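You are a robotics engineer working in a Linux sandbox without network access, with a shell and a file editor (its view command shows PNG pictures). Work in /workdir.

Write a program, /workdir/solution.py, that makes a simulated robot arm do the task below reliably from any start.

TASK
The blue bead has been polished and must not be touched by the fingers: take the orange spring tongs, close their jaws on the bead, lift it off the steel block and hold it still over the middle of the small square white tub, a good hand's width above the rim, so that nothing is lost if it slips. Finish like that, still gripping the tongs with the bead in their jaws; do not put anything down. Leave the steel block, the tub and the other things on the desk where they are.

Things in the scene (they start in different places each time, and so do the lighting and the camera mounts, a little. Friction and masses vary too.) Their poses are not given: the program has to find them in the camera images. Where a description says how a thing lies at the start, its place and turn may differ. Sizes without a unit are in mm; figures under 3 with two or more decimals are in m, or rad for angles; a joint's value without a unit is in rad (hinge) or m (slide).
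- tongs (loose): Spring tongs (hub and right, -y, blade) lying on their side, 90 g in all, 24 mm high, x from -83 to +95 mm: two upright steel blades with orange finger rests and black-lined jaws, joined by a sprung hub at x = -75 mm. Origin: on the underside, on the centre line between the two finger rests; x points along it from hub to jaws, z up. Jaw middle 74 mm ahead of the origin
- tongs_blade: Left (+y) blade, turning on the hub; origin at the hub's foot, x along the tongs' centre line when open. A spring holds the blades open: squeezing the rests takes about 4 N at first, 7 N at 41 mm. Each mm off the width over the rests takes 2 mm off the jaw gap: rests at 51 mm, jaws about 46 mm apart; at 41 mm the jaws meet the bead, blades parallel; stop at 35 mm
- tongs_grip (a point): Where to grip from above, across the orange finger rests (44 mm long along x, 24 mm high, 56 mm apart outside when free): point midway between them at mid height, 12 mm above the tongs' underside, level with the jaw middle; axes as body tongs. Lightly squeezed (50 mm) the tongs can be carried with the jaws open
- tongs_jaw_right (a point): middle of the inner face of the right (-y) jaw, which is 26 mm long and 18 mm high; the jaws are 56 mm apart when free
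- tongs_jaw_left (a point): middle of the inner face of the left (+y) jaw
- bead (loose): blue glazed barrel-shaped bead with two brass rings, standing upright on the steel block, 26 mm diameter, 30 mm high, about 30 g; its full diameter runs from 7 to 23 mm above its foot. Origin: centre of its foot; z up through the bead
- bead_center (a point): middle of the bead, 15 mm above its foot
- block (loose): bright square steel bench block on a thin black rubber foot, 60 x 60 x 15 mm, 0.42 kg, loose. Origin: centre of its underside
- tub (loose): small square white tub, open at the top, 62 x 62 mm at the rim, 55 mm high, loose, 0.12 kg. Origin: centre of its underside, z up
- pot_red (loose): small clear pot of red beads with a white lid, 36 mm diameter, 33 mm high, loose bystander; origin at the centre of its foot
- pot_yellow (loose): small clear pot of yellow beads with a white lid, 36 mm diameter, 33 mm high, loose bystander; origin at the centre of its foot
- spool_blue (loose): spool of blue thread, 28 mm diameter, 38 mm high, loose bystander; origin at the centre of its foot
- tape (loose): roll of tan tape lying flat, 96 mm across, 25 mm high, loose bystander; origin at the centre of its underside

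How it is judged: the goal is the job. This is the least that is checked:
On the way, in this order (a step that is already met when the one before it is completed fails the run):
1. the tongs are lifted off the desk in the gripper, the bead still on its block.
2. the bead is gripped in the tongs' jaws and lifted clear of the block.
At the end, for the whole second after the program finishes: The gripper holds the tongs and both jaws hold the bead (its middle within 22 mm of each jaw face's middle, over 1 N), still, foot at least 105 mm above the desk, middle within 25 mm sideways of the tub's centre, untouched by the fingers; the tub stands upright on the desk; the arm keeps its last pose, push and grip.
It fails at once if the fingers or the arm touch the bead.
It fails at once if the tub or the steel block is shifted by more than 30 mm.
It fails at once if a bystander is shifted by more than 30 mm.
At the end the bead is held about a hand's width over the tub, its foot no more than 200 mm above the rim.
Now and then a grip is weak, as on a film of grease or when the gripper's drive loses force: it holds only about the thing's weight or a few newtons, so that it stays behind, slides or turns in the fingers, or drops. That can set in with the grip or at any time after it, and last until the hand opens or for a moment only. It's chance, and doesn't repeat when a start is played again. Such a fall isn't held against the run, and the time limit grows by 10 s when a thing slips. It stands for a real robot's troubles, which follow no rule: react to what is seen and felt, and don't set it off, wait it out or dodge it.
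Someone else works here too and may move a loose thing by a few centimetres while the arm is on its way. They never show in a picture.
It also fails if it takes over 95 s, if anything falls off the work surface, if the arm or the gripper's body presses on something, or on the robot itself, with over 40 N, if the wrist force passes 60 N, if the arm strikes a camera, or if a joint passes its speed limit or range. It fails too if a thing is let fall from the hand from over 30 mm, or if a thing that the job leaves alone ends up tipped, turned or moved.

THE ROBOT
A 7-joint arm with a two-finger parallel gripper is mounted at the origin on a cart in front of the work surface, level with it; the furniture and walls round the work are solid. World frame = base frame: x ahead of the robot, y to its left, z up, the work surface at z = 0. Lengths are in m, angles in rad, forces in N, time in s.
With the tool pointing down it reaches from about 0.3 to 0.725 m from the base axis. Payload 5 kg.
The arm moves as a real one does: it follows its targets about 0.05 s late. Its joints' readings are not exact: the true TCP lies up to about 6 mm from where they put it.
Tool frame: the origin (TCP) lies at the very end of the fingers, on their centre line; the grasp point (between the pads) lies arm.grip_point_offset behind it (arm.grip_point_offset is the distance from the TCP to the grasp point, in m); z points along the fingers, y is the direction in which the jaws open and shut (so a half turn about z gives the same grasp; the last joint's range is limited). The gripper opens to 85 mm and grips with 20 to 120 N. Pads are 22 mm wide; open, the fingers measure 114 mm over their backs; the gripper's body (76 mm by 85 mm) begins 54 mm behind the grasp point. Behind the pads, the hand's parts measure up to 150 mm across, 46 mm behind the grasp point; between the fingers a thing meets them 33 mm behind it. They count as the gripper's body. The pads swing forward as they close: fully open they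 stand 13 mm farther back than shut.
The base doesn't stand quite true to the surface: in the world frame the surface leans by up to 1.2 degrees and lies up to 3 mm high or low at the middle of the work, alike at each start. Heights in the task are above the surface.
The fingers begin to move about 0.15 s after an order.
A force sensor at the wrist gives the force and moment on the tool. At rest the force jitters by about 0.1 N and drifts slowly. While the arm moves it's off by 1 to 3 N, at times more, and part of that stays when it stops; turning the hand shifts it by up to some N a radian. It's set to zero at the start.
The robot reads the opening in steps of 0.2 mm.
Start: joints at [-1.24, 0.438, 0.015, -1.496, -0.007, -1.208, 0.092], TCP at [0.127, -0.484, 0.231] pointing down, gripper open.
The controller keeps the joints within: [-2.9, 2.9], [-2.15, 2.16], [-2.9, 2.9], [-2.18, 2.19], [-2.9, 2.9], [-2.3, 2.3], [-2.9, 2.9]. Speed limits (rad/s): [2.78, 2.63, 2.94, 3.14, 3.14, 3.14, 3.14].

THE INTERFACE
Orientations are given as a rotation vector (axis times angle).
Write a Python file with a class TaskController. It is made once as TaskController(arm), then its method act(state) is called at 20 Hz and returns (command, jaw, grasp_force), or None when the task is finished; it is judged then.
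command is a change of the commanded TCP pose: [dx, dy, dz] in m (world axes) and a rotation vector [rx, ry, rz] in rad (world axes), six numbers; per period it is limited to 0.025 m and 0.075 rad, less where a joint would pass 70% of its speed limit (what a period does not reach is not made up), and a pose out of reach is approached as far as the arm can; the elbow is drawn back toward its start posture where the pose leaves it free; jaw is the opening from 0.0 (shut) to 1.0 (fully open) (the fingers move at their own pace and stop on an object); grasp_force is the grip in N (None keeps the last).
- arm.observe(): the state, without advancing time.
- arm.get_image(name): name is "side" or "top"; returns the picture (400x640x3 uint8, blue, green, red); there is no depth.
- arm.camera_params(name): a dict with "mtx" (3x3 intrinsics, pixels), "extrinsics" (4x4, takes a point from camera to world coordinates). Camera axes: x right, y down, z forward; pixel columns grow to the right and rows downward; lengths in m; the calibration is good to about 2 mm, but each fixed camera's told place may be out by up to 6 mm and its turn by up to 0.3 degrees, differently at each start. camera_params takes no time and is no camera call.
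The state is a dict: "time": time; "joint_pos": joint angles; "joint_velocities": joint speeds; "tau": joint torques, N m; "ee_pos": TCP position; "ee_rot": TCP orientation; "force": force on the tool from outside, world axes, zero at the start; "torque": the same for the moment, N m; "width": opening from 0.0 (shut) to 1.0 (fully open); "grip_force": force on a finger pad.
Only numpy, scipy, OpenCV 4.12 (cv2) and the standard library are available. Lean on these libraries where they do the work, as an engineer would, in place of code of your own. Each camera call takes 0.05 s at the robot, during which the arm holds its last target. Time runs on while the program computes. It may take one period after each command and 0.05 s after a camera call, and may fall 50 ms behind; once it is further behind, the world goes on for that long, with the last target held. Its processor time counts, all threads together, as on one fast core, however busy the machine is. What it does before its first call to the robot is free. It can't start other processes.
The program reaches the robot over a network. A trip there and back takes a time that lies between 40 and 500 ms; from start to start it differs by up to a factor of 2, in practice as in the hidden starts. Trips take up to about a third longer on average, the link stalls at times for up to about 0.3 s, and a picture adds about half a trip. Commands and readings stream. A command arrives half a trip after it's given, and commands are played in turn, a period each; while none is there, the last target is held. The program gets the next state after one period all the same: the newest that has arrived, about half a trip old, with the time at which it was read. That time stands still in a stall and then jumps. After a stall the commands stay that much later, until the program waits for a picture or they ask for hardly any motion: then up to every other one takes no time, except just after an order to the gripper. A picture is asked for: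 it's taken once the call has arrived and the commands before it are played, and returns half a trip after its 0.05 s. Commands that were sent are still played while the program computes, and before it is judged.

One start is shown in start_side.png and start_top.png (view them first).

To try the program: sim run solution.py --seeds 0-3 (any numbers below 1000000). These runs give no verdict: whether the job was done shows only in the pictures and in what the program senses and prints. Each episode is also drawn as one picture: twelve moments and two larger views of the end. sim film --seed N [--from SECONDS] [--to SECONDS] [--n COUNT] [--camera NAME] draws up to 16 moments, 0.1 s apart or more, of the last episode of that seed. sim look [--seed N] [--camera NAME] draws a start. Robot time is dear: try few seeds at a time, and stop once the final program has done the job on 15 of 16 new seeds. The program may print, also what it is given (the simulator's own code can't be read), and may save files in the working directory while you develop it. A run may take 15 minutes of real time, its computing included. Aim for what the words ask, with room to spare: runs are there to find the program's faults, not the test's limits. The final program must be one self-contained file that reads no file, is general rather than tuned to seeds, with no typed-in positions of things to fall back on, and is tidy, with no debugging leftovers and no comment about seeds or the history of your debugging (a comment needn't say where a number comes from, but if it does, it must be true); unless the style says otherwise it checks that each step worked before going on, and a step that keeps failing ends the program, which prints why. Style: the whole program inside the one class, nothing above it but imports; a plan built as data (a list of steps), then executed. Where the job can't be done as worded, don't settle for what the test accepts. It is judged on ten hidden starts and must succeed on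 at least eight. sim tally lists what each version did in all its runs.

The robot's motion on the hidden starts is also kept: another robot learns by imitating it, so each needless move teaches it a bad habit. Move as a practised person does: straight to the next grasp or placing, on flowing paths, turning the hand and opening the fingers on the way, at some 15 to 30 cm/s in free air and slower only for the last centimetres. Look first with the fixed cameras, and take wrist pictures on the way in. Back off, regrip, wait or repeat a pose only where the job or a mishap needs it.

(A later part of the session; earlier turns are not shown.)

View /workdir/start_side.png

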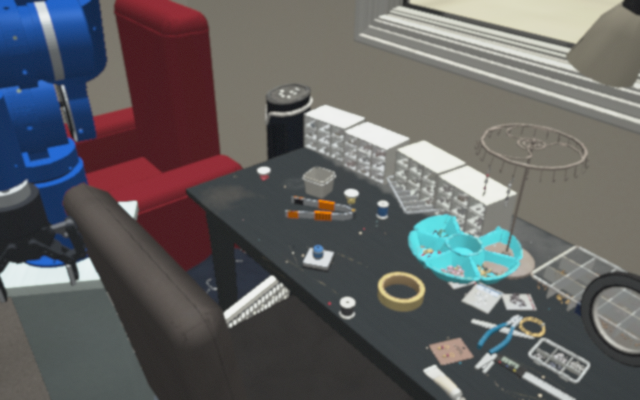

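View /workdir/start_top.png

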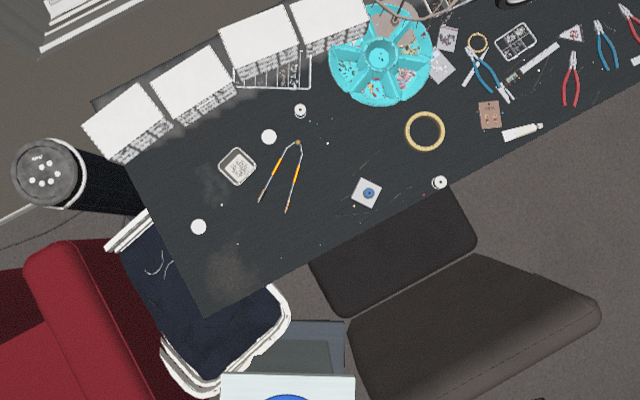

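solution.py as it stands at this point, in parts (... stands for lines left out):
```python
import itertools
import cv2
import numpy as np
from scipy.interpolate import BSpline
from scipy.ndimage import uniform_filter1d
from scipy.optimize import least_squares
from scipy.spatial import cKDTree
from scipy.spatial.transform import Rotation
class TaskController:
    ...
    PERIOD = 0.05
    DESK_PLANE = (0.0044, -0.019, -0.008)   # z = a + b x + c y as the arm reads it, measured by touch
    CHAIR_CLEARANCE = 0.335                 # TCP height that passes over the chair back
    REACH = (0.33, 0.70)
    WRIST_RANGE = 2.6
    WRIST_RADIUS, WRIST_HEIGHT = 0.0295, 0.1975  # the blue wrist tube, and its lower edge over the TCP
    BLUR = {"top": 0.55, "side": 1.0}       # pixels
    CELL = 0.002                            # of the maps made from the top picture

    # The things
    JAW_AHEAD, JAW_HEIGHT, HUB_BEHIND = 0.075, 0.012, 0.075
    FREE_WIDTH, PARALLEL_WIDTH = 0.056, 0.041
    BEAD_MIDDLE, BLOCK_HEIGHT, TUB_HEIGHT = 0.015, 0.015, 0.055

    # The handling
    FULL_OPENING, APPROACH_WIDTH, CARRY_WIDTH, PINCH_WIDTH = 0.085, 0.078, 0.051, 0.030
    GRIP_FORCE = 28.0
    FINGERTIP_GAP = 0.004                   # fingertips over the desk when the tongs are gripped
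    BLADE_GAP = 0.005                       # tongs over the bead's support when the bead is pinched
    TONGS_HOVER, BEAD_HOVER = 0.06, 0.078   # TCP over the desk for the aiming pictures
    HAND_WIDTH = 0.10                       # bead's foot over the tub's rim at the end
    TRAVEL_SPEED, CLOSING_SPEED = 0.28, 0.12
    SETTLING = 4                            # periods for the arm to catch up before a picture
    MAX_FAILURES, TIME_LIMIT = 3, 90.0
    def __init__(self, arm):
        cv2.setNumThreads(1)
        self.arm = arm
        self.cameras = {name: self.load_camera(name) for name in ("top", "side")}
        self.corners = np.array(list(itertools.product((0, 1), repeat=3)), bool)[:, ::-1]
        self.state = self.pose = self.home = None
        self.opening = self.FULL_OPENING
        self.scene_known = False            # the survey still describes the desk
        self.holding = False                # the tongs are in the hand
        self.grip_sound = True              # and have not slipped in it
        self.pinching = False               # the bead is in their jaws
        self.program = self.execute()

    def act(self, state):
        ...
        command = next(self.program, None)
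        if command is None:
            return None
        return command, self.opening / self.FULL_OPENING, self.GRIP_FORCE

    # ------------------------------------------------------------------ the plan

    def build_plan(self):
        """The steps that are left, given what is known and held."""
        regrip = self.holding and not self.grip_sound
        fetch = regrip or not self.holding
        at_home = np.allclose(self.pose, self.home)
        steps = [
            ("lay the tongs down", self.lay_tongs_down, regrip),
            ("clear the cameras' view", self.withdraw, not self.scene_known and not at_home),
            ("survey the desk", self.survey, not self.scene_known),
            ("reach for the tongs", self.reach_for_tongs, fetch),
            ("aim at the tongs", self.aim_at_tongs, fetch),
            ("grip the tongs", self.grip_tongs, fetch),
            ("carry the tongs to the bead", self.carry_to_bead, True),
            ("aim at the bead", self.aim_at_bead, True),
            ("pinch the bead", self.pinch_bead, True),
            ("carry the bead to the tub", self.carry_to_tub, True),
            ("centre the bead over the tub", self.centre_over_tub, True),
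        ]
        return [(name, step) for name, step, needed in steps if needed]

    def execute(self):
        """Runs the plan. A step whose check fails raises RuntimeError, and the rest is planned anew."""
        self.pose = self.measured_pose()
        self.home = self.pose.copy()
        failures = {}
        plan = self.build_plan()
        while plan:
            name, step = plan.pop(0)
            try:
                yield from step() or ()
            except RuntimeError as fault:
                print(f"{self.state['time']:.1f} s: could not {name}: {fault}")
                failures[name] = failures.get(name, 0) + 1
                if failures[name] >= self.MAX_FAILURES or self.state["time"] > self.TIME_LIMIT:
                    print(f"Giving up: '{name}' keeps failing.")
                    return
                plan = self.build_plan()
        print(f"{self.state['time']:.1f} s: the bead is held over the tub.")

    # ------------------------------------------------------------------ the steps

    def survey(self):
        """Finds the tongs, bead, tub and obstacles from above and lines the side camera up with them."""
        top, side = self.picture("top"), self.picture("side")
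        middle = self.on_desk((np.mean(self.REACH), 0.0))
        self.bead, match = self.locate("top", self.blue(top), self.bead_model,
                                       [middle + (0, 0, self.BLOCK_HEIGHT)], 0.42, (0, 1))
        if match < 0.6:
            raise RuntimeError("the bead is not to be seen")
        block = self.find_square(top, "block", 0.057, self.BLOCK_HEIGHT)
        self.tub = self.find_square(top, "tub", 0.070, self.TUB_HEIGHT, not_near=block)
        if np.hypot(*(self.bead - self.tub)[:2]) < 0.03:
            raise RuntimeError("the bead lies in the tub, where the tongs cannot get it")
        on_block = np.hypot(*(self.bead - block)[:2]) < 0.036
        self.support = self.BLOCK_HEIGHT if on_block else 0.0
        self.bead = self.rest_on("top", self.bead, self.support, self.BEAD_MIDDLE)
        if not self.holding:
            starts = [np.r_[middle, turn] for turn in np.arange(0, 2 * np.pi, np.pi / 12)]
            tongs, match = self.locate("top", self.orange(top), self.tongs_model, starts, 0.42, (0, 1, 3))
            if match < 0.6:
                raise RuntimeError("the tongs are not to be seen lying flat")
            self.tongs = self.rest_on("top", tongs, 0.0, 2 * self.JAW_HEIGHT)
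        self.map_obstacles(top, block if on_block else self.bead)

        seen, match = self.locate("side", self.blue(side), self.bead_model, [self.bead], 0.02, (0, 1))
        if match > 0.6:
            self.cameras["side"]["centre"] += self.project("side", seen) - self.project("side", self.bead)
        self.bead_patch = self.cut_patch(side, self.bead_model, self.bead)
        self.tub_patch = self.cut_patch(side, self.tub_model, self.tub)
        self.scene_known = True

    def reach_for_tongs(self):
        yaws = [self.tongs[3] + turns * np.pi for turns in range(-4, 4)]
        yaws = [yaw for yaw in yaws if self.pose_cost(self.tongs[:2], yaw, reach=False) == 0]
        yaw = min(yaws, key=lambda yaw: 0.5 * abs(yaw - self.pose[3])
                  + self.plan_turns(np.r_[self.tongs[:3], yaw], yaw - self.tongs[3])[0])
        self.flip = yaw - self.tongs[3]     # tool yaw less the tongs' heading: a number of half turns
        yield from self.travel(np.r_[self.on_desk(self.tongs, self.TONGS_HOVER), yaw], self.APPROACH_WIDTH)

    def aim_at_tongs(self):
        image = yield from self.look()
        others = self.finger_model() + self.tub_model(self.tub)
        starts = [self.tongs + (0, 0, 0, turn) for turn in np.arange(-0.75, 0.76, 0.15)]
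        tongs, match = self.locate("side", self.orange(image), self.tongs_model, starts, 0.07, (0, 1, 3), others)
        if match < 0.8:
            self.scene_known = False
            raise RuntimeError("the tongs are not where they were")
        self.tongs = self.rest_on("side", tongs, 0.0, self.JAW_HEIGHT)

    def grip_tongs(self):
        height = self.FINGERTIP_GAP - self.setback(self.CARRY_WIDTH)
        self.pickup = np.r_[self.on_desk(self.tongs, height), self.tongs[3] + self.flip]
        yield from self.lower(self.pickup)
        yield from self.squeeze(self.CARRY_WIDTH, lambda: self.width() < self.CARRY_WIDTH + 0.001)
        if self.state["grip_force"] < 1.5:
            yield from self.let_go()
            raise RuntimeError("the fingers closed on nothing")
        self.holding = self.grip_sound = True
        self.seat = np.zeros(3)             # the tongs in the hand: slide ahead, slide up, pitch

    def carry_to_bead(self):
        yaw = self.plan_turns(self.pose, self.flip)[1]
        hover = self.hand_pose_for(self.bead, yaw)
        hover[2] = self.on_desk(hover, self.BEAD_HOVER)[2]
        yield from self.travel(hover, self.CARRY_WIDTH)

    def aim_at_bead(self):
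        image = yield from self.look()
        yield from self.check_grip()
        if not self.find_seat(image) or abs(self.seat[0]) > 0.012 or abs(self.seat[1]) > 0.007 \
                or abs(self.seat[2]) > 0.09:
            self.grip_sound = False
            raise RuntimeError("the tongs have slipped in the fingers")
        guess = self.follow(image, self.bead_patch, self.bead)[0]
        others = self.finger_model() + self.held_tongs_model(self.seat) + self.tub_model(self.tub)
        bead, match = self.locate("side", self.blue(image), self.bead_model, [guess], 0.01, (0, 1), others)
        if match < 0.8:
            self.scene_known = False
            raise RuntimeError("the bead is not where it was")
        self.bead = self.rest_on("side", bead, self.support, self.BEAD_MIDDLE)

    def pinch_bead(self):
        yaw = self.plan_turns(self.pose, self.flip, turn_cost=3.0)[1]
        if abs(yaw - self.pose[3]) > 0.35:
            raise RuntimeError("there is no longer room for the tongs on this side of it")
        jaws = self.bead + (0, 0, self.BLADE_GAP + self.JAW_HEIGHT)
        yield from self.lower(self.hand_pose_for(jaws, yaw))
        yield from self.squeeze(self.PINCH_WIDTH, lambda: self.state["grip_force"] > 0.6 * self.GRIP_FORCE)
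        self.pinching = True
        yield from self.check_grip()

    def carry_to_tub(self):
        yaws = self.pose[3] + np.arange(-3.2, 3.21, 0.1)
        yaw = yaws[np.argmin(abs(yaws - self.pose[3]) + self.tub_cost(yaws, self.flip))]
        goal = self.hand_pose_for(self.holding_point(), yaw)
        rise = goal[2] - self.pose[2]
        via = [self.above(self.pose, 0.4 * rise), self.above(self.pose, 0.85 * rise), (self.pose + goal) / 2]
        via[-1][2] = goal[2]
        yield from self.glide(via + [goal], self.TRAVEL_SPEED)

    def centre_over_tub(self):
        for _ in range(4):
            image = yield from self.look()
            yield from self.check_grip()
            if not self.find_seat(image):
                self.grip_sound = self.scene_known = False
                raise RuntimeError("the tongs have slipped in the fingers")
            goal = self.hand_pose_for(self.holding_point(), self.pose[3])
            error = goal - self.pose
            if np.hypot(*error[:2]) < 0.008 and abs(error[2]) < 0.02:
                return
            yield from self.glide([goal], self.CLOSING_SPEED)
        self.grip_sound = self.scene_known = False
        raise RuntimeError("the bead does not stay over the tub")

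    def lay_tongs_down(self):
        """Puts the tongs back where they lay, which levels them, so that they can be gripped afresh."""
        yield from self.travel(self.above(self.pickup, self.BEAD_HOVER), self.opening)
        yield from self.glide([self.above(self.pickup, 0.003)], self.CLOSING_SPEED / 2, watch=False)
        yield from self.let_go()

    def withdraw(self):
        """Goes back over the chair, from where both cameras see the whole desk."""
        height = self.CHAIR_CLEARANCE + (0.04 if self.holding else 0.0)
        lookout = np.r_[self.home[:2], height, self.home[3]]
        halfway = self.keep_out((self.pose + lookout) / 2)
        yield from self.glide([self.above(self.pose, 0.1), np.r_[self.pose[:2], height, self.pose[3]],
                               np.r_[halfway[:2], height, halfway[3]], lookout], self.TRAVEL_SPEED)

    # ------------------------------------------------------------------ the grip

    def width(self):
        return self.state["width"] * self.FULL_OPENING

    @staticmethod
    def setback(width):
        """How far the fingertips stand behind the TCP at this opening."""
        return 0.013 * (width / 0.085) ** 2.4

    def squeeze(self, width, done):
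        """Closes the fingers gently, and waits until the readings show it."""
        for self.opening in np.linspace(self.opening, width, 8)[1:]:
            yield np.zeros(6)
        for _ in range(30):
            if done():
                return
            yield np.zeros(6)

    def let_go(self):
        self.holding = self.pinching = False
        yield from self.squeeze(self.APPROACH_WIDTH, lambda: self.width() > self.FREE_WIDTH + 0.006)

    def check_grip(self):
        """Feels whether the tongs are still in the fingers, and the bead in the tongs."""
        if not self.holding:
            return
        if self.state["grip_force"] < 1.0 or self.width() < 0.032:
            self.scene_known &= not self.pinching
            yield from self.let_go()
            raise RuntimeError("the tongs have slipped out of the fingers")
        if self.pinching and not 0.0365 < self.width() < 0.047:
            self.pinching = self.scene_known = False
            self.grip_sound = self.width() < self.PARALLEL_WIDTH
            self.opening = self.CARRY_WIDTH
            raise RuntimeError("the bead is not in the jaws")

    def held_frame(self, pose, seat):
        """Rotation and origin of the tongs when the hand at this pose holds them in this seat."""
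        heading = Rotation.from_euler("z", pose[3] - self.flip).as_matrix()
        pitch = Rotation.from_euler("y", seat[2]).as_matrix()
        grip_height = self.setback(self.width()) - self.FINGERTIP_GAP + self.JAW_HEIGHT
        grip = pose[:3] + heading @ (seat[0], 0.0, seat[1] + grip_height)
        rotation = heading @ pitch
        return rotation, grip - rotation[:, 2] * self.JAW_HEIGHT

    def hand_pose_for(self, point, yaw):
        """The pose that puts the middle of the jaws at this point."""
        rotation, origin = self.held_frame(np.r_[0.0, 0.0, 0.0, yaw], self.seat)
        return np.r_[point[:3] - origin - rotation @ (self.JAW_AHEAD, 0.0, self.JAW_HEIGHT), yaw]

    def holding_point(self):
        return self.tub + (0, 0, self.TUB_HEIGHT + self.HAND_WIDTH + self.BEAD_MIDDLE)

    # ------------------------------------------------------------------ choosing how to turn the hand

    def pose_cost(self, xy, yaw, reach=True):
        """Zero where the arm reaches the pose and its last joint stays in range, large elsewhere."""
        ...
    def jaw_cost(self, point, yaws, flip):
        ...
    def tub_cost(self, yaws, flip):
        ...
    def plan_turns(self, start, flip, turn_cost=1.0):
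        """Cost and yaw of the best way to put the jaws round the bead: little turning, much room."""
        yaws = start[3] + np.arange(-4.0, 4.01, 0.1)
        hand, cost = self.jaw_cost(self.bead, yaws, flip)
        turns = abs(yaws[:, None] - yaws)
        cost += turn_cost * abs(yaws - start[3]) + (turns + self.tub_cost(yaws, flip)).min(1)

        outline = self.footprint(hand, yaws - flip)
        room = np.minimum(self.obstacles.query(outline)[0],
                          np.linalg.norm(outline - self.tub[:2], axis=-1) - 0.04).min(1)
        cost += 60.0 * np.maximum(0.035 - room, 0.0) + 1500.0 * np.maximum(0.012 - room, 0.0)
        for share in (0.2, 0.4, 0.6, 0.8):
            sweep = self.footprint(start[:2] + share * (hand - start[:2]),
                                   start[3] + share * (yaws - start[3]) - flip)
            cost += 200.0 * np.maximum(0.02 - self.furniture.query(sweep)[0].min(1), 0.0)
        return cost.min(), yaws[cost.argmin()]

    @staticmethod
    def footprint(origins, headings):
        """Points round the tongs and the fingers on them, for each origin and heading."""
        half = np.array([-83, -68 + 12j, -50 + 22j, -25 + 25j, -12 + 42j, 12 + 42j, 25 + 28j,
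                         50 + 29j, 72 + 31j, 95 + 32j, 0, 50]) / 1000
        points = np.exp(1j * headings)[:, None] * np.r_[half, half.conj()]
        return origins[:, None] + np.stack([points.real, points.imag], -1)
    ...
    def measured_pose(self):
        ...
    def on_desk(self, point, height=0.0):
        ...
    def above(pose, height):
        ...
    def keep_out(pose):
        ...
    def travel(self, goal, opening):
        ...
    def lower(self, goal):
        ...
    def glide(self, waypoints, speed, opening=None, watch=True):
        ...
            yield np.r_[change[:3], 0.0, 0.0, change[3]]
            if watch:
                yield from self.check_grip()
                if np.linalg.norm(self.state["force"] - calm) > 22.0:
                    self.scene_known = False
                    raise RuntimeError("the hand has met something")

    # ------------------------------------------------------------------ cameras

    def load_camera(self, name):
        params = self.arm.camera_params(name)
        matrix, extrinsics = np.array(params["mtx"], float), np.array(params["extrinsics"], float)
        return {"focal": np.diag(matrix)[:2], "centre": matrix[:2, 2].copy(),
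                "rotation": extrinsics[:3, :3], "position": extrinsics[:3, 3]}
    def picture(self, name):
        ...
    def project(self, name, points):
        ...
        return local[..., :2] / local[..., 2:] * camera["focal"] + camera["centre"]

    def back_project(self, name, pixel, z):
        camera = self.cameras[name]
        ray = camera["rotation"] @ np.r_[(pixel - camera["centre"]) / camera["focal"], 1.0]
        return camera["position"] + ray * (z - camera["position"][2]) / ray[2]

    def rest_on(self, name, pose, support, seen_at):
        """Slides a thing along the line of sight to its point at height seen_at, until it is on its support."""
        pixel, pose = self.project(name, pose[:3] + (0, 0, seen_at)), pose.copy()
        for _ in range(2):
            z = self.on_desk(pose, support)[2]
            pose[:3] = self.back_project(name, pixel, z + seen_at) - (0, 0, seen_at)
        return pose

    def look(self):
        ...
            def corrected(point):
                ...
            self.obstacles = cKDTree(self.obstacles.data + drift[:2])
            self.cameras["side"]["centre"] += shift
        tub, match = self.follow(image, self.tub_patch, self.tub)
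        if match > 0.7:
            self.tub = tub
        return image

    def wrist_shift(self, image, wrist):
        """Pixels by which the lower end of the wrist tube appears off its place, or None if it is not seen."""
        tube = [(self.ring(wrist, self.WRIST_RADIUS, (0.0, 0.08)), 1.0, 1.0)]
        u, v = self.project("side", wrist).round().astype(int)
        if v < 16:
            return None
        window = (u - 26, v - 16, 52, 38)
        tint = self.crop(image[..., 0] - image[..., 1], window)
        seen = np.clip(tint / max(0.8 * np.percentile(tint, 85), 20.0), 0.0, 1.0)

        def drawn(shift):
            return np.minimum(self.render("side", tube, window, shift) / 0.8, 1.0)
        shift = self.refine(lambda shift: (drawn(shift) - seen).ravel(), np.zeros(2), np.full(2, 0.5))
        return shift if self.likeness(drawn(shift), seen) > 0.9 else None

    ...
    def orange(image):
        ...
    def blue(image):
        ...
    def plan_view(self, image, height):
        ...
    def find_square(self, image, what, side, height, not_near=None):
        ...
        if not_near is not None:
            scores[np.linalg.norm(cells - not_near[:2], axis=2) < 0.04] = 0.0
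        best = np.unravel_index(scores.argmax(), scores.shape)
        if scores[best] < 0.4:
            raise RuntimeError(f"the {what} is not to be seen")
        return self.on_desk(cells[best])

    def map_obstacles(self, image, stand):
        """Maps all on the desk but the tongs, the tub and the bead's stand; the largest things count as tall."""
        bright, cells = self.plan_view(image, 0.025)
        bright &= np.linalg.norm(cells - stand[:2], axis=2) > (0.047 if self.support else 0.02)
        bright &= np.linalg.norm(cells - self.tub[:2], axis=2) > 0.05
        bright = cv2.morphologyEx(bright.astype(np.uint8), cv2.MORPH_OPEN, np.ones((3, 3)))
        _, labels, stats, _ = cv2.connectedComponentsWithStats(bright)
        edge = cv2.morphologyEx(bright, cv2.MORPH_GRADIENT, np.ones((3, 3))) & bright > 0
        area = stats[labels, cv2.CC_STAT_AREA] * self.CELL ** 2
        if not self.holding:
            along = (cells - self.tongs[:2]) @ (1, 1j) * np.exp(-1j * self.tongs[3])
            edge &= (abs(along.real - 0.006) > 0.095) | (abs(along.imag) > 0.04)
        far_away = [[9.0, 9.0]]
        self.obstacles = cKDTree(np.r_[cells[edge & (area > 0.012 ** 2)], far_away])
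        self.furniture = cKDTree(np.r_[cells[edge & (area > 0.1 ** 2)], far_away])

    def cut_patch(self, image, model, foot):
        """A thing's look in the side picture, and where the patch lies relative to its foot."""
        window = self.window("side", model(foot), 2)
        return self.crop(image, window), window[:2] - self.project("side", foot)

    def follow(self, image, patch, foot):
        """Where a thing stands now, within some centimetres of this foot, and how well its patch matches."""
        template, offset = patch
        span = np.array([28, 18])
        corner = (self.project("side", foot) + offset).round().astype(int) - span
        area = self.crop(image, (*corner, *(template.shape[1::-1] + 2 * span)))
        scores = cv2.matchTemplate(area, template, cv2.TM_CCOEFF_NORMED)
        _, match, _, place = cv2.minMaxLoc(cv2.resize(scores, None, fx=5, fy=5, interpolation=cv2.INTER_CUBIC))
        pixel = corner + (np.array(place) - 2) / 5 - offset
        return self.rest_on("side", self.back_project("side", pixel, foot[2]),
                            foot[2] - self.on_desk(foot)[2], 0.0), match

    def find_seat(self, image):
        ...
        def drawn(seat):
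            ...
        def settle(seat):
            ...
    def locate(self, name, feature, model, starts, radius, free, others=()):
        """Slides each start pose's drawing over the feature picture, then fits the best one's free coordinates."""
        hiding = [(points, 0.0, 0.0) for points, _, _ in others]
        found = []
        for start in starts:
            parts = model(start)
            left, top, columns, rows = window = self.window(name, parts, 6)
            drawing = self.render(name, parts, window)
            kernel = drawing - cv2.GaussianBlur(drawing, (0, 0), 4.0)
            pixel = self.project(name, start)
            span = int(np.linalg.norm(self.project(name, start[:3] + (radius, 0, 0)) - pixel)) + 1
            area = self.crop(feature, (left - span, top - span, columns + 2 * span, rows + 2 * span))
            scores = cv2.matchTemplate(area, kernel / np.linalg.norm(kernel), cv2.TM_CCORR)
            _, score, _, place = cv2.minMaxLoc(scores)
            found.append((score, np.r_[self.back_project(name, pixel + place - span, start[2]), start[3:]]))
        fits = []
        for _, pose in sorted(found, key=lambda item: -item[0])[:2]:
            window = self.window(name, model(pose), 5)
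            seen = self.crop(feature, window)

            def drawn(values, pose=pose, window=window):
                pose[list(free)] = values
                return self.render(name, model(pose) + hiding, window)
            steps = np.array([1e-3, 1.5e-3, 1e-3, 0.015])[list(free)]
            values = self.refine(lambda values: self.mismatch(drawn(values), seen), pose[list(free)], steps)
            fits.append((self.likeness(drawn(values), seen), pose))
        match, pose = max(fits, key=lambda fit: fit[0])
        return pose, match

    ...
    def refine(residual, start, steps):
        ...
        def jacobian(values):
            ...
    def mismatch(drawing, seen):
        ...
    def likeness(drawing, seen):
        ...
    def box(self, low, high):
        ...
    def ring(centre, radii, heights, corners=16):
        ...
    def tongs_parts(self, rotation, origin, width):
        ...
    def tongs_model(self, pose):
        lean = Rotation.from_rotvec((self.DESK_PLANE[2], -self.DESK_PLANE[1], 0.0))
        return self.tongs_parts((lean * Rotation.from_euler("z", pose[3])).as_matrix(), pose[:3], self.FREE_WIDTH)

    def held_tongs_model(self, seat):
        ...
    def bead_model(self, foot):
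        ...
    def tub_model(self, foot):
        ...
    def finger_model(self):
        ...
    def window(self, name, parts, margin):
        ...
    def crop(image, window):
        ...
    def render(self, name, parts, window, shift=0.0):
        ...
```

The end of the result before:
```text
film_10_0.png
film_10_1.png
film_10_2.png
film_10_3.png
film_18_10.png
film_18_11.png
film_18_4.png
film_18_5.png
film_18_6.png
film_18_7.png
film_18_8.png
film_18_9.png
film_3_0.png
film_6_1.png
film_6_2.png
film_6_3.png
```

```bash
cd /workdir; python3 - <<'E'
s=open('/workdir/solution.py').read()
def between(a,b,new):
    global s
    i=s.index(a);j=s.index(b,i);s=s[:i]+new+s[j:]
def rep(a,b):
    global s
    assert a in s,a
    s=s.replace(a,b)
rep('''        self.state = self.pose = self.home = None
''','''        self.state = self.pose = self.home = None
        self.tongs = self.bead = self.tub = None    # origins; the tongs' is followed by yaw, pitch and roll
        self.tongs_place = None             # where the tongs lay flat at first
        self.cameras_tied = False           # both cameras have been tied to the arm
''')
between("    def build_plan(","    # ------------------------------------------------------------------ the steps",'''    def build_plan(self):
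        """The steps that are left, given what is known and held."""
        survey = not self.scene_known
        lay_down = self.holding and (survey or not self.grip_sound)
        fetch = lay_down or not self.holding
        pinch = fetch or not self.pinching
        steps = [
            ("lay the tongs down", self.lay_tongs_down, lay_down),
            ("clear the cameras' view", self.withdraw, survey and not self.behind_chair()),
            ("survey the desk", self.survey, survey),
            ("reach for the tongs", self.reach_for_tongs, fetch),
            ("aim at the tongs", self.aim_at_tongs, fetch),
            ("grip the tongs", self.grip_tongs, fetch),
            ("carry the tongs to the bead", self.carry_to_bead, pinch),
            ("aim at the bead", self.aim_at_bead, pinch),
            ("pinch the bead", self.pinch_bead, pinch),
            ("carry the bead to the tub", self.carry_to_tub, True),
            ("centre the bead over the tub", self.centre_over_tub, True),
        ]
        return [(name, step) for name, step, needed in steps if needed]

    def execute(self):
        """Runs the plan. A step whose check fails raises RuntimeError, and the rest is planned anew."""
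        self.pose = self.measured_pose()
        self.home = self.pose.copy()
        failures = {}
        plan = self.build_plan()
        while plan:
            name, step = plan.pop(0)
            try:
                yield from step() or ()
            except RuntimeError as fault:
                print(f"{self.state['time']:.1f} s: could not {name}: {fault}")
                failures[name] = failures.get(name, 0) + 1
                if failures[name] >= self.MAX_FAILURES:
                    print(f"Giving up: failed to {name} {failures[name]} times.")
                    return
                if self.state["time"] > self.TIME_LIMIT:
                    print("Giving up: there is no time for another try.")
                    return
                yield from self.take_stock()
                plan = self.build_plan()
        print(f"{self.state['time']:.1f} s: the bead is held over the tub.")

''')
between("    def survey(","    def reach_for_tongs",'''    def survey(self):
        """Finds the tongs, bead, tub and obstacles from above, and notes how the side camera shows them."""
        top, side = self.picture("top"), self.picture("side")
        middle = self.on_desk((np.mean(self.REACH), 0.0))
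        block = self.find_square(top, "block", 0.057, self.BLOCK_HEIGHT)
        self.tub = self.find_square(top, "tub", 0.070, self.TUB_HEIGHT, not_near=block)
        bead, match = self.locate("top", self.blue(top), self.bead_model, [middle], 0.42, (0, 1))
        if match < 0.6 or self.apart(bead, self.tub) < 0.03:
            raise RuntimeError("the bead is out of sight, or in the tub where the tongs cannot get it")
        self.support = self.BLOCK_HEIGHT if self.apart(bead, block) < 0.041 else 0.0
        self.bead = self.rest_on("top", bead + (0, 0, 0.0), self.support, self.BEAD_TOP)
        self.tongs = self.find_tongs(top, side, middle)
        self.map_obstacles(top, block)

        seen, match = self.locate("side", self.blue(side), self.bead_model, [self.bead], 0.02, (0, 1))
        if match < 0.6:
            raise RuntimeError("the side camera does not see the bead")
        if self.cameras_tied:
            self.bead_bias = self.bead - seen       # a toppled bead looks a little off from the side
        else:
            self.bead_bias = np.zeros(3)
            self.cameras["side"]["centre"] += self.project("side", seen) - self.project("side", self.bead)
        self.bead_patch = self.cut_patch(side, self.bead_model, self.bead)
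        self.tub_patch = self.cut_patch(side, self.tub_model, self.tub)
        self.scene_known = True

''')
rep('''self.bead = self.rest_on("top", bead + (0, 0, 0.0), self.support, self.BEAD_TOP)''','''self.bead = self.rest_on("top", bead, self.support)''')
between("    def aim_at_tongs(","    def carry_to_bead",'''    def aim_at_tongs(self):
        image = yield from self.look()
        others = self.finger_model() + self.tub_model(self.tub)
        starts = [self.tongs + (0, 0, 0, turn, 0, 0) for turn in np.arange(-0.75, 0.76, 0.15)]
        tongs, match = self.locate("side", self.orange(image), self.tongs_model, starts, 0.07, (0, 1, 3), others)
        if match < 0.8:
            self.scene_known = False
            raise RuntimeError("the tongs are not where they were")
        self.tongs = self.rest_on("side", tongs, self.height(self.tongs))
        if self.tongs_place is None:
            self.tongs_place = self.tongs[:4].copy()

    def grip_tongs(self):
        opening = self.approach_width()
        height = self.FINGERTIP_GAP - self.setback(self.CARRY_WIDTH)
        self.pickup = self.tongs[:4] + (0, 0, height, self.flip)
        yield from self.lower(self.pickup, opening)
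        yield from self.squeeze(self.CARRY_WIDTH, lambda: self.width() < self.CARRY_WIDTH + 0.001)
        self.holding = self.grip_sound = True
        self.seat = np.array([0.0, 0.0, self.tongs[4]])     # in the hand: slid ahead, slid up, pitched down
        self.check_grip()

''')
rep('''self.TONGS_HOVER), yaw], self.APPROACH_WIDTH)''','''self.TONGS_HOVER), yaw], self.approach_width())''')
rep('''        yield from self.travel(np.r_[self.on_desk(self.tongs, self.TONGS_HOVER), yaw], self.approach_width())''','''        hover = np.r_[self.tongs[:3] + (0, 0, self.TONGS_HOVER), yaw]
        yield from self.travel(hover, self.approach_width())''')
between("    def aim_at_bead(","    # ------------------------------------------------------------------ the grip",'''    def aim_at_bead(self):
        image = yield from self.look()
        self.check_grip()
        if not self.find_seat(image) or np.any(abs(self.seat) > self.SEAT_TOLERANCE):
            self.grip_sound = False
            raise RuntimeError("the tongs sit askew in the fingers")
        guess = self.follow(image, self.bead_patch, self.bead)[0]
        others = self.finger_model() + self.held_tongs_model(self.seat) + self.tub_model(self.tub)
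        bead, match = self.locate("side", self.blue(image), self.bead_model, [guess], 0.01, (0, 1), others)
        if match < 0.7:
            self.scene_known = False
            raise RuntimeError("the bead is not where it was")
        self.bead = self.rest_on("side", bead, self.support) + self.bead_bias

    def pinch_bead(self):
        yaw = self.plan_turns(self.pose, self.flip, turn_cost=3.0)[1]
        if abs(yaw - self.pose[3]) > 0.35:
            raise RuntimeError("there is no longer room for the tongs on this side of it")
        jaws = self.bead + (0, 0, self.BLADE_GAP + self.JAW_HEIGHT)
        yield from self.lower(self.hand_pose_for(jaws, yaw), self.CARRY_WIDTH)
        yield from self.squeeze(self.PINCH_WIDTH, lambda: self.state["grip_force"] > 0.6 * self.GRIP_FORCE)
        self.pinching = True
        self.check_grip()

    def carry_to_tub(self):
        yaws = self.pose[3] + np.arange(-3.2, 3.21, 0.1)
        yaw = yaws[np.argmin(abs(yaws - self.pose[3]) + self.tub_cost(yaws, self.flip))]
        goal = self.hand_pose_for(self.holding_point(), yaw)
        rise = goal[2] - self.pose[2]
        halfway = self.above((self.pose + goal) / 2, rise / 2)
        yield from self.glide([self.above(self.pose, 0.4 * rise), self.above(self.pose, 0.85 * rise), halfway, goal],
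                              self.TRAVEL_SPEED, self.PINCH_WIDTH)

    def centre_over_tub(self):
        """Done once a picture shows the bead over the tub and the tongs sitting as they did in the last one."""
        for _ in range(4):
            image = yield from self.look()
            self.check_grip()
            seat = self.seat
            if not self.find_seat(image):
                break
            tub, match = self.follow(image, self.tub_patch, self.tub)
            if match < 0.5:
                raise RuntimeError("the tub is not to be seen")
            self.tub = tub
            goal = self.hand_pose_for(self.holding_point(), self.pose[3])
            if self.apart(goal, self.pose) > 0.008 or abs(goal[2] - self.pose[2]) > 0.02:
                yield from self.glide([goal], self.CLOSING_SPEED, self.PINCH_WIDTH)
            elif np.all(abs(self.seat - seat) < self.SEAT_TOLERANCE):
                return
        self.grip_sound = self.scene_known = False
        raise RuntimeError("the tongs keep slipping in the fingers")

    def lay_tongs_down(self):
        """Puts the tongs on free desk, rolling them level about their lower end, to be gripped afresh."""
        if self.height(self.pose) < self.BEAD_HOVER - 0.01:
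            yield from self.glide([self.above(self.pose, 0.06)], self.CLOSING_SPEED, self.opening, watch=False)
        image = yield from self.look()
        self.find_seat(image)
        place = self.free_place(image)
        level = place + (0, 0, self.FINGERTIP_GAP + 0.002 - self.setback(self.CARRY_WIDTH), self.flip)
        lever = 0.095 if self.seat[2] > 0 else -0.083

        def leaning(pitch):
            shift = lever * (1 - np.cos(pitch))
            return level + (shift * np.cos(place[3]), shift * np.sin(place[3]), lever * np.sin(pitch), 0)
        touch = self.above(leaning(self.seat[2]), max(-self.seat[1], 0.0) + 0.008)
        yield from self.glide([self.above(self.pose, 0.02), self.above(touch, 0.09), self.above(touch, 0.06), touch],
                              self.TRAVEL_SPEED / 2, self.opening, watch=False)
        yield from self.glide([leaning(self.seat[2] / 2), level], self.CLOSING_SPEED / 2, self.CARRY_WIDTH, watch=False)
        yield from self.let_go()
        self.tongs = np.r_[place, 0.0, 0.0]

    def withdraw(self):
        """Goes back over the chair, from where both cameras see the whole desk."""
        lookout = np.r_[self.home[:2], self.CHAIR_CLEARANCE, self.home[3]]
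        via = [self.above(self.pose, 0.06), self.above(self.pose, 0.12)] + self.chair_route(lookout, self.pose)[::-1]
        yield from self.glide(via, self.TRAVEL_SPEED, self.opening)

    def take_stock(self):
        """After a fault, feels whether the tongs and the bead are still held."""
        if not self.holding:
            return
        stayed_behind = not self.pinching and np.linalg.norm((self.measured_pose() - self.pickup)[:3]) < 0.05
        for _ in range(8):
            yield np.zeros(6)
        if self.tongs_lost():
            self.scene_known &= stayed_behind
            yield from self.let_go()
        elif self.grip_fault():
            self.scene_known &= not self.pinching
            self.grip_sound = False

''')
between("    def let_go(","    def held_frame(",'''    def let_go(self):
        self.holding = self.pinching = False
        yield from self.squeeze(self.APPROACH_WIDTHS[0], lambda: self.width() > self.FREE_WIDTH + 0.006)

    def tongs_lost(self):
        """The tongs' spring presses on the pads whenever they are between them."""
        return self.state["grip_force"] < 1.0 and self.width() < self.FREE_WIDTH - 0.003

    def grip_fault(self):
        if self.tongs_lost():
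            return "the tongs are not in the fingers"
        if self.pinching and not (0.0365 < self.width() < 0.047 and self.state["grip_force"] > 9.0):
            return "the jaws do not hold the bead"
        if self.width() > self.FREE_WIDTH - 0.002:
            return "the fingers do not squeeze the tongs"
        return None

    def check_grip(self):
        if self.grip_fault():
            raise RuntimeError(self.grip_fault())

    def approach_width(self):
        """The opening for going down on the tongs: narrower where a finger passes close to something."""
        across = np.array([-np.sin(self.tongs[3]), np.cos(self.tongs[3])])
        narrow, wide = self.APPROACH_WIDTHS
        backs = self.tongs[:2] + np.outer((1, -1), across) * (wide / 2 + 0.015)
        to_bead = np.linalg.norm(backs - 0.5 * np.outer((1, -1), across) * 0.02 - self.bead[:2], axis=1).min()
        if to_bead < 0.028:
            self.scene_known = False
            raise RuntimeError("the bead lies where a finger would touch it")
        room = min(self.room(backs).min(), to_bead - 0.023)
        return np.clip(wide - 2 * (0.02 - room), narrow, wide)

''')
rep('''        backs = self.tongs[:2] + np.outer((1, -1), across) * (wide / 2 + 0.015)
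        to_bead = np.linalg.norm(backs - 0.5 * np.outer((1, -1), across) * 0.02 - self.bead[:2], axis=1).min()
''','''        fingers, backs = (self.tongs[:2] + np.outer((1, -1), across) * (wide / 2 + out) for out in (0.005, 0.015))
        to_bead = np.linalg.norm(fingers - self.bead[:2], axis=1).min()
''')
rep("FULL_OPENING, APPROACH_WIDTH, CARRY_WIDTH, PINCH_WIDTH = 0.085, 0.078, 0.051, 0.030","FULL_OPENING, CARRY_WIDTH, PINCH_WIDTH = 0.085, 0.051, 0.030\n    APPROACH_WIDTHS = (0.068, 0.078)\n    SEAT_TOLERANCE = (0.012, 0.007, 0.11)   # of the tongs in the hand: along, up, pitch")
rep('''        outline = self.footprint(hand, yaws - flip)
        room = np.minimum(self.obstacles.query(outline)[0],
                          np.linalg.norm(outline - self.tub[:2], axis=-1) - 0.04).min(1)
''','''        room = self.room(self.footprint(hand, yaws - flip)).min(1)
''')
rep('''    @staticmethod
    def footprint(''','''    def room(self, points):
        """Distance from these points to the nearest obstacle or the tub."""
        return np.minimum(self.obstacles.query(points)[0], np.linalg.norm(points - self.tub[:2], axis=-1) - 0.04)

    def free_place(self, image):
        """Where to lay the tongs: where they lay at first, or beside it if the bead has fallen there."""
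        newly_blue = np.maximum(self.blue(image) - self.surveyed_blue, 0.0)
        bead, match = self.locate("side", newly_blue, self.bead_model, [self.on_desk(self.tongs_place)], 0.16, (0, 1))
        if match < 0.6:
            bead = self.bead
        shifts = np.array(list(itertools.product(np.arange(-0.06, 0.061, 0.02), repeat=2)))
        origins = self.tongs_place[:2] + shifts
        outline = self.footprint(origins, np.full(len(origins), self.tongs_place[3]))
        room = np.minimum(self.room(outline), np.linalg.norm(outline - bead[:2], axis=-1) - 0.025)
        room = np.minimum(room, np.linalg.norm(outline - self.block[:2], axis=-1) - 0.04).min(1)
        best = origins[np.argmax(np.minimum(room, 0.02) - 0.15 * np.linalg.norm(shifts, axis=1))]
        heading = self.pose[3] - self.flip
        turn = (self.tongs_place[3] - heading + np.pi) % (2 * np.pi) - np.pi
        yaws = self.pose[3] + turn + np.array([0.0, -2 * np.pi, 2 * np.pi])
        return np.r_[self.on_desk(best), yaws[np.argmin(self.pose_cost(best, yaws))] - self.flip]

    @staticmethod
    def footprint(''')
rep('''        heading = self.pose[3] - self.flip
        turn = (self.tongs_place[3] - heading + np.pi) % (2 * np.pi) - np.pi
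        yaws = self.pose[3] + turn + np.array([0.0, -2 * np.pi, 2 * np.pi])
        return np.r_[self.on_desk(best), yaws[np.argmin(self.pose_cost(best, yaws))] - self.flip]
''','''        yaws = self.tongs_place[3] + self.flip + np.pi * np.arange(-6, 7)
        yaws = yaws[::2]
        yaw = yaws[np.argmin(self.pose_cost(best, yaws) + abs(yaws - self.pose[3]))]
        return np.r_[self.on_desk(best), yaw - self.flip]
''')
rep('''np.pi * np.arange(-6, 7)
        yaws = yaws[::2]
''','''2 * np.pi * np.arange(-3, 4)
''')
rep('''        self.scene_known = True
''','''        self.surveyed_blue = cv2.dilate(self.blue(side), np.ones((5, 5)))
        self.scene_known = True
''')
rep('''        block = self.find_square(top, "block"''','''        self.block = self.find_square(top, "block"''')
rep("not_near=block)","not_near=self.block)");rep("self.apart(bead, block)","self.apart(bead, self.block)");rep("self.map_obstacles(top, block)","self.map_obstacles(top)")
between("    @staticmethod\n    def keep_out(","    # ------------------------------------------------------------------ cameras",'''    def height(self, point):
        return point[2] - self.on_desk(point)[2]

    @staticmethod
    def apart(point, other):
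        return np.hypot(point[0] - other[0], point[1] - other[1])

    def behind_chair(self):
        return self.apart(self.pose, self.home) < 0.1

    def chair_route(self, start, goal):
        """Waypoints from behind the chair toward the desk: over its back, and well out from the robot's base."""
        poses = [start + (goal - start) * way / self.apart(start, goal) for way in (0.0, 0.08, 0.38)]
        return [np.r_[pose[:2] * max(1.0, 0.47 / np.hypot(*pose[:2])), self.CHAIR_CLEARANCE, pose[3]]
                for pose in poses]

    def travel(self, goal, opening):
        """Free-air move: over the chair back when coming from behind it, else in a low arc."""
        start = self.pose
        if self.behind_chair():
            via = self.chair_route(start, goal) + [self.above(goal, 0.06)]
        elif self.apart(start, goal) < 0.01 and abs(goal[3] - start[3]) < 0.1:
            via = []
        else:
            via = [self.above(start, max(goal[2] + lift - start[2], 0.0)) for lift in (-0.02, 0.02)]
            via.append(self.above(goal, 0.02))
        yield from self.glide(via + [goal], self.TRAVEL_SPEED, opening)

    def lower(self, goal, opening):
        """Lines up with the goal in the upper part of the way, and ends straight down on it."""
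        drop = self.pose[2] - goal[2]
        yield from self.glide([self.above(goal, share * drop) for share in (1.0, 0.7, 0.4, 0.0)],
                              self.CLOSING_SPEED, opening)

    def glide(self, waypoints, speed, opening, watch=True):
        """Follows a spline shaped by the waypoints, feeling the wrist force and (if watch) the grip."""
        control = np.array([self.pose] + waypoints)
        degree = min(3, len(control) - 1)
        knots = np.r_[np.zeros(degree), np.linspace(0, 1, len(control) - degree + 1), np.ones(degree)]
        path = BSpline(knots, control, degree)(np.linspace(0, 1, 400))
        pieces = np.linalg.norm(np.diff(path, axis=0) * (1, 1, 1, 0.2), axis=1) + 1e-9
        way = np.cumsum(pieces) - pieces / 2
        speeds = np.minimum(speed, np.sqrt(np.minimum(4.0 * way, 2.8 * (pieces.sum() - way)) * speed))
        times = np.r_[0, np.cumsum(pieces / speeds)]
        ticks = np.arange(-self.PERIOD, times[-1] + 3 * self.PERIOD, self.PERIOD)
        poses = np.column_stack([np.interp(ticks, times, column) for column in path.T])
        poses = uniform_filter1d(poses, 5, axis=0, mode="nearest")
        self.opening = opening
        calm = self.state["force"]
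        for index, pose in enumerate(poses):
            change = pose - self.pose
            yield self.step_by(change)
            if np.linalg.norm(self.state["force"] - calm) > self.BUMP_FORCE:
                for earlier in poses[max(index - 20, 0):index][::-1]:
                    yield self.step_by(earlier - self.pose)
                self.scene_known = False
                raise RuntimeError("the hand has met something")
            fault = watch and self.holding and self.grip_fault()
            if fault:
                self.fault_pose = self.measured_pose()
                for share in (0.75, 0.5, 0.25):
                    yield self.step_by(share * change)
                raise RuntimeError(fault)

    def step_by(self, change):
        self.pose = self.pose + change
        return np.r_[change[:3], 0.0, 0.0, change[3]]

''')
rep("                self.fault_pose = self.measured_pose()\n","")
rep("(self.measured_pose() - self.pickup)[:3]) < 0.05","(self.measured_pose() - self.pickup)[:3]) < 0.08")
rep("    GRIP_FORCE = 28.0","    GRIP_FORCE, BUMP_FORCE = 28.0, 22.0")
between("    def rest_on(","    def wrist_shift(",'''    def rest_on(self, name, pose, support):
        """Slides a thing along the line of sight until its origin is this high over the desk."""
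        pixel, pose = self.project(name, pose), pose.copy()
        for _ in range(2):
            pose[:3] = self.back_project(name, pixel, self.on_desk(pose, support)[2])
        return pose

    def look(self):
        """Takes a side picture, ties the cameras to the arm by the wrist in it, and follows the tub."""
        for _ in range(self.SETTLING):
            yield np.zeros(6)
        image = self.picture("side")
        self.seen_pose = self.measured_pose()
        shift = self.wrist_shift(image, self.seen_pose[:3] + (0, 0, self.WRIST_HEIGHT))
        if shift is not None:
            drift = self.back_project("side", self.project("side", self.bead) - shift, self.bead[2]) - self.bead
            for point in (self.tongs[:3], self.bead, self.block, self.tub):
                point += drift
            self.obstacles = cKDTree(self.obstacles.data + drift[:2])
            self.cameras["top"]["position"] += drift
            self.cameras["side"]["centre"] += shift
            self.cameras_tied = True
        elif not self.cameras_tied:
            raise RuntimeError("the side camera does not see the wrist")
        tub, match = self.follow(image, self.tub_patch, self.tub)
        if match > 0.8:
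            self.tub = tub
        return image

''')
rep('''self.back_project("side", pixel, foot[2]),
                            foot[2] - self.on_desk(foot)[2], 0.0), match''','''self.back_project("side", pixel, foot[2]), self.height(foot)), match''')
between("    def map_obstacles(","    def cut_patch(",'''    def find_tongs(self, top, side, middle):
        """The tongs' pose. After a fall they may lean on something, which both cameras together show."""
        views = {"top": self.orange(top), "side": self.orange(side)}
        starts = [np.r_[middle, turn, 0.0, 0.0] for turn in np.arange(0, 2 * np.pi, np.pi / 12)]
        tongs, match = self.locate("top", views["top"], self.tongs_model, starts, 0.42, (0, 1, 3))
        tongs = self.rest_on("top", tongs, 0.0)
        if self.cameras_tied:
            starts = [self.rest_on("top", tongs, abs(0.07 * pitch)) + (0, 0, 0, 0, pitch, 0)
                      for pitch in np.arange(-0.45, 0.46, 0.15)]
            leaning, match = max((self.fit(views, self.tongs_model, start, range(6), self.tub_model(self.tub))
                                  for start in starts), key=lambda fit: fit[1])
            if self.height(leaning) > 0.004 or abs(leaning[4]) > 0.06:
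                tongs = leaning
                tongs[2] = max(tongs[2], self.on_desk(tongs)[2])
        if match < 0.6 or abs(tongs[5]) > 0.6:
            raise RuntimeError("the tongs are not to be seen lying on their side")
        return tongs

    def map_obstacles(self, image):
        """Maps all on the desk but the tongs, the tub and the bead's stand; the largest things count as tall."""
        bright, cells = self.plan_view(image, 0.025)
        stand, radius = (self.block, 0.047) if self.support else (self.bead, 0.018)
        bright &= np.linalg.norm(cells - stand[:2], axis=2) > radius
        bright &= np.linalg.norm(cells - self.tub[:2], axis=2) > 0.05
        bright = cv2.morphologyEx(bright.astype(np.uint8), cv2.MORPH_OPEN, np.ones((3, 3)))
        _, labels, stats, _ = cv2.connectedComponentsWithStats(bright)
        edge = cv2.morphologyEx(bright, cv2.MORPH_GRADIENT, np.ones((3, 3))) & bright > 0
        area = stats[labels, cv2.CC_STAT_AREA] * self.CELL ** 2
        along = (cells - self.tongs[:2]) @ (1, 1j) * np.exp(-1j * self.tongs[3])
        edge &= (abs(along.real - 0.006) > 0.095) | (abs(along.imag) > 0.04)
        far_away = [[9.0, 9.0]]
        self.obstacles = cKDTree(np.r_[cells[edge & (area > 0.012 ** 2)], far_away])
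        self.furniture = cKDTree(np.r_[cells[edge & (area > 0.1 ** 2)], far_away])

''')
rep('''        hiding = [(points, 0.0, 0.0) for points, _, _ in others]
        found''','''        found''')
between("        fits = []\n","    @staticmethod\n    def refine(",'''        found.sort(key=lambda item: -item[0])
        return max((self.fit({name: feature}, model, pose, free, others) for _, pose in found[:2]),
                   key=lambda fit: fit[1])

    def fit(self, views, model, start, free, others):
        """Fits a model's free coordinates to the cameras' feature pictures; other things may hide parts of it."""
        pose, free = start.copy(), list(free)
        hiding = [(points, 0.0, 0.0) for points, _, _ in others]
        windows = {name: self.window(name, model(pose), 6) for name in views}
        seen = {name: self.crop(views[name], windows[name]) for name in views}

        def compare(values, measure):
            pose[free] = values
            parts = model(pose) + hiding
            return np.hstack([measure(self.render(name, parts, windows[name]), seen[name]) for name in views])
        steps = np.array([1e-3, 1.5e-3, 1e-3, 0.015, 0.015, 0.04])[free]
        values = self.refine(lambda values: compare(values, self.mismatch), pose[free], steps)
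        return pose, compare(values, self.likeness).mean()

''')
rep('''(lean * Rotation.from_euler("z", pose[3])).as_matrix(), pose[:3], self.FREE_WIDTH)''','''(lean * Rotation.from_euler("ZYX", pose[3:])).as_matrix(), pose[:3], self.FREE_WIDTH)''')
open('/workdir/solution.py','w').write(s)
E
cat > inj.py <<'E'

def INJECT(s, st, r):
    d = s.__dict__.setdefault('inj', dict(n=0, done=False, k=0))
    tag, wait, width, ticks = MODE
    if not d['done'] and s.tag == tag:
        d['n'] += 1
        if d['n'] > wait: d['done'] = True; d['k'] = ticks; print('INJECT', st['time'], s.pose)
    if d['k'] > 0:
        d['k'] -= 1
        return r[0], width / 85, r[2]
    return r
E
mk(){ (cat solution.py devtail.py inj.py; echo "MODE=$2") > $1; }
mv data/r_* old
mk iA.py "('carry the tongs to the bead',-1,60,14)"; mk iB.py "('carry the bead to the tub',16,50,6)"; mk iC.py "('carry the bead to the tub',-1,62,14)"; mk iD.py "('carry the tongs to the bead',18,60,6)"
for p in A:4 B:5 C:6 D:7; do echo == $p; sim run i${p%:*}.py --seeds ${p#*:} | sed 's/array//g' | grep -v -e printed: ; done
```

```text
== A:4
seed 4: stopped at 13.21 s: the force at the wrist passed 60 N (13.21 s, 0.6 s of it while the program computed)
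  peaks (forces smoothed over 0.04 s; joint_speed as a share of its limit): {'wrist_N': 71.49, 'joint_speed': 0.18}
      0.0-0.8 survey the desk w85.1 f0.0 (([ 0.5714,  0.0823, -0.0071,  0.4003,  0.    ,  0.    ]), ([ 0.685 , -0.1944,  0.0079]), ([ 0.568 ,  0.268 , -0.0085])) lag [-0.   0.  -0.  -0.1] [0.96, 0.94, 0.98]
      5.4-6.1 aim at the tongs w78.0 f0.0 [ 0.5734  0.0745 -0.0071  0.4026  0.      0.    ] lag [ 0.4 -1.2  0.9 -0.5] [[-2.6, -1.9], ('f', 0.39), 0.96]
    INJECT 8.325 [ 0.5734  0.0745 -0.0066  0.4026]
    9.0 s: could not carry the tongs to the bead: the fingers do not squeeze the tongs
seed 4 drawn, picture: /workdir/pics/film_19_4.png
1 run
== B:5
seed 5: ran (40.19 s, 1.65 s of it while the program computed)
  peaks (forces smoothed over 0.04 s; joint_speed as a share of its limit): {'wrist_N': 8.71, 'joint_speed': 0.2}
      0.0-0.9 survey the desk w85.1 f0.0 (([ 0.5917, -0.1167, -0.0059,  5.954 ,  0.    ,  0.    ]), ([0.5832, 0.0945, 0.0076]), ([ 0.626 , -0.252 , -0.0055])) lag [-0.  -0.1  0.  -0.1] [0.93, 0.93, 0.98]
      5.0-5.7 aim at the tongs w78.0 f0.0 [ 0.5919 -0.1207 -0.0059  5.952   0.      0.    ] lag [ 0.1 -1.3  1.  -0.2] [[0.0, -1.3], ('f', 1.0), 0.97]
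      9.8-10.6 aim at the bead w51.0 f4.3 (([0.5812, 0.091 , 0.0076]), ([-0.0034, -0.0022,  0.0507])) lag [-0.4 -1.   0.6 -1.8] [[0.5, 0.6], ('f', 0.94), ('f', 0.98), 0.98]
    INJECT 13.3917 [ 0.5191  0.0474  0.1343 -0.2312]
    14.1 s: could not carry the bead to the tub: the jaws do not hold the bead
      22.4-23.5 survey the desk w68.0 f0.0 (([ 0.5301, -0.1461, -0.0045,  5.9126,  0.    ,  0.    ]), ([ 0.594 , -0.0786, -0.0063]), ([ 0.626 , -0.258 , -0.0054])) lag [ 1.2 -0.2  0.2  2. ] [[-0.7, -0.3], ('f', 0.94), 0.93, 0.84, 0.92, 0.94]
      27.8-28.5 aim at the tongs w78.0 f0.0 [ 0.5298 -0.1446 -0.0045  5.9112  0.      0.    ] lag [-1.6 -0.5  0.1  0.2] [[0.5, -0.0], ('f', 1.0), 0.96]
      32.2-33.0 aim at the bead w51.0 f4.4 (([ 0.5919, -0.0768, -0.0061]), ([-0.0019, -0.0024,  0.0304])) lag [-0.2 -0.7  0.3 -2. ] [[0.5, 0.5], ('f', 1.0), ('f', 1.0), 0.94]
      36.9-37.6 centre the bead over the tub w43.6 f28.3 (([ 0.6272, -0.2594, -0.0054]), ([-0.0012, -0.0025,  0.049 ]), ([ 0.5567, -0.2297,  0.1586, -0.372 ])) lag [ 0.3 -0.2  0.5  1.2] [[-1.4, -0.8], ('f', 1.0), ('f', 1.0)]
    37.6 s: the bead is held over the tub.
    /workdir/data/r_1799219209_3274.pkl
seed 5 drawn, picture: /workdir/pics/film_20_5.png
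1 run
== C:6
seed 6: ran (54.04 s, 1.96 s of it while the program computed)
  peaks (forces smoothed over 0.04 s; joint_speed as a share of its limit): {'wrist_N': 23.65, 'joint_speed': 0.27}
      0.0-1.1 survey the desk w85.1 f0.0 (([ 0.4781,  0.0648, -0.0052,  5.5213,  0.    ,  0.    ]), ([0.6356, 0.0702, 0.0068]), ([ 0.586 , -0.112 , -0.0058])) lag [-0.   0.   0.  -0.1] [0.95, 0.95, 0.99]
      5.3-6.2 aim at the tongs w78.0 f0.0 [ 0.4787  0.067  -0.0052  5.5089  0.      0.    ] lag [-0.7 -1.2  0.5 -0.1] [[0.3, 0.5], ('f', 1.0), 0.97]
      10.0-10.9 aim at the bead w51.0 f4.4 (([0.635 , 0.0701, 0.0068]), ([-0.0005, -0.0014, -0.0126])) lag [-1.  -1.   1.2 -0.5] [[0.0, -0.5], ('f', 1.0), ('f', 1.0), 0.99]
    INJECT 13.025 [ 0.5817  0.1222  0.0127 -0.7742]
    13.8 s: could not carry the bead to the tub: the jaws do not hold the bead
      22.9-24.4 survey the desk w68.0 f0.0 (([ 0.579 ,  0.1191, -0.0039,  5.4982, -0.0855, -0.091 ]), ([0.635 , 0.0705, 0.0068]), ([ 0.586 , -0.112 , -0.0058])) lag [ 1.  -0.4  1.1  1.5] [[-0.3, -0.0], ('f', 1.0), 0.75, 0.95, 0.96, 0.97]
      29.2-30.1 aim at the tongs w78.0 f0.0 [ 0.5784  0.1177 -0.0039  5.4938 -0.0855 -0.091 ] lag [ 0.1 -0.6  0.6  0.1] [[0.2, -0.4], ('f', 1.0), 0.98]
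    34.2 s: could not aim at the bead: the tongs sit askew in the fingers
      40.8-41.6 aim at the tongs w78.0 f0.0 [ 0.475   0.0665 -0.0052  5.5624  0.      0.    ] lag [ 0.2 -0.5  0.9  0.6] [[-0.2, -0.1], ('f', 1.0), 0.67, [0.8, 0.4], ('f', 1.0), 0.98]
      45.5-46.4 aim at the bead w51.0 f4.4 (([0.6304, 0.067 , 0.0069]), ([ 0.0002, -0.0003, -0.0112])) lag [-0.6 -0.6  1.  -0.1] [[-0.3, -0.3], ('f', 1.0), ('f', 0.82), 0.99]
      50.3-51.2 centre the bead over the tub w40.0 f28.4 (([ 0.5861, -0.1125, -0.0058]), ([-0.0022,  0.0003,  0.0203]), ([ 0.5287, -0.0618,  0.1535, -0.7208])) lag [0.1 0.1 0.5 1. ] [[-0.4, -0.2], ('f', 1.0), ('f', 1.0)]
    51.2 s: the bead is held over the tub.
    /workdir/data/r_1799219265_3295.pkl
seed 6 drawn, picture: /workdir/pics/film_21_6.png
1 run
== D:7
seed 7: ran (47.69 s, 1.61 s of it while the program computed)
  peaks (forces smoothed over 0.04 s; joint_speed as a share of its limit): {'wrist_N': 11.78, 'joint_speed': 0.27}
      0.0-1.3 survey the desk w85.1 f0.0 (([ 0.5886, -0.0636, -0.0063,  5.1545,  0.    ,  0.    ]), ([ 0.6232, -0.25  ,  0.0096]), ([ 0.55  ,  0.282 , -0.0083])) lag [ 0.  -0.1  0.  -0. ] [0.94, 0.9, 0.99]
      5.3-6.2 aim at the tongs w78.0 f0.0 [ 0.5896 -0.0639 -0.0063  5.1422  0.      0.    ] lag [ 0.1 -0.9  0.7 -0.4] [[0.0, 0.0], ('f', 1.0), 0.98]
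    INJECT 9.4917 [ 0.5789 -0.1489  0.0891 -0.945 ]
    10.3 s: could not carry the tongs to the bead: the fingers do not squeeze the tongs
      14.8-16.3 survey the desk w68.0 f0.0 (([ 0.5763, -0.1893,  0.0015,  5.3935, -0.0912, -0.0061]), ([ 0.6227, -0.2499,  0.0096]), ([ 0.55  ,  0.282 , -0.0083])) lag [ 0.6 -1.   0.6  1. ] [0.95, 0.9, 0.99]
      20.5-21.5 aim at the tongs w78.0 f0.0 [ 0.576  -0.1903  0.0015  5.3898 -0.0912 -0.0061] lag [ 0.  -0.7  0.6  0.1] [[0.2, -0.3], ('f', 1.0), 0.98]
    26.0 s: could not aim at the bead: the tongs sit askew in the fingers
      32.6-33.5 aim at the tongs w78.0 f0.0 [ 0.5909 -0.0607 -0.0063  5.1388  0.      0.    ] lag [ 0.2 -0.4  0.8 -0.1] [[-0.4, 0.1], ('f', 1.0), 0.76, [0.2, 0.1], ('f', 1.0), 0.98]
      37.4-38.4 aim at the bead w51.0 f4.4 (([ 0.622 , -0.2494,  0.0096]), ([ 0.0004, -0.0004, -0.0383])) lag [ 0.  -1.1  1.  -0. ] [[0.4, -0.6], ('f', 1.0), ('f', 0.89), 0.99]
      43.4-44.7 centre the bead over the tub w40.0 f28.2 (([ 0.55  ,  0.2883, -0.0083]), ([-0.0019, -0.0004,  0.015 ]), ([ 0.4938,  0.3334,  0.1491, -0.7443])) lag [-0.2  1.2  0.5  2.7] [[-0.1, 1.0], ('f', 1.0), ('f', 1.0)]
    44.7 s: the bead is held over the tub.
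    /workdir/data/r_1799219309_3316.pkl
seed 7 drawn, picture: /workdir/pics/film_22_7.png
1 run
```

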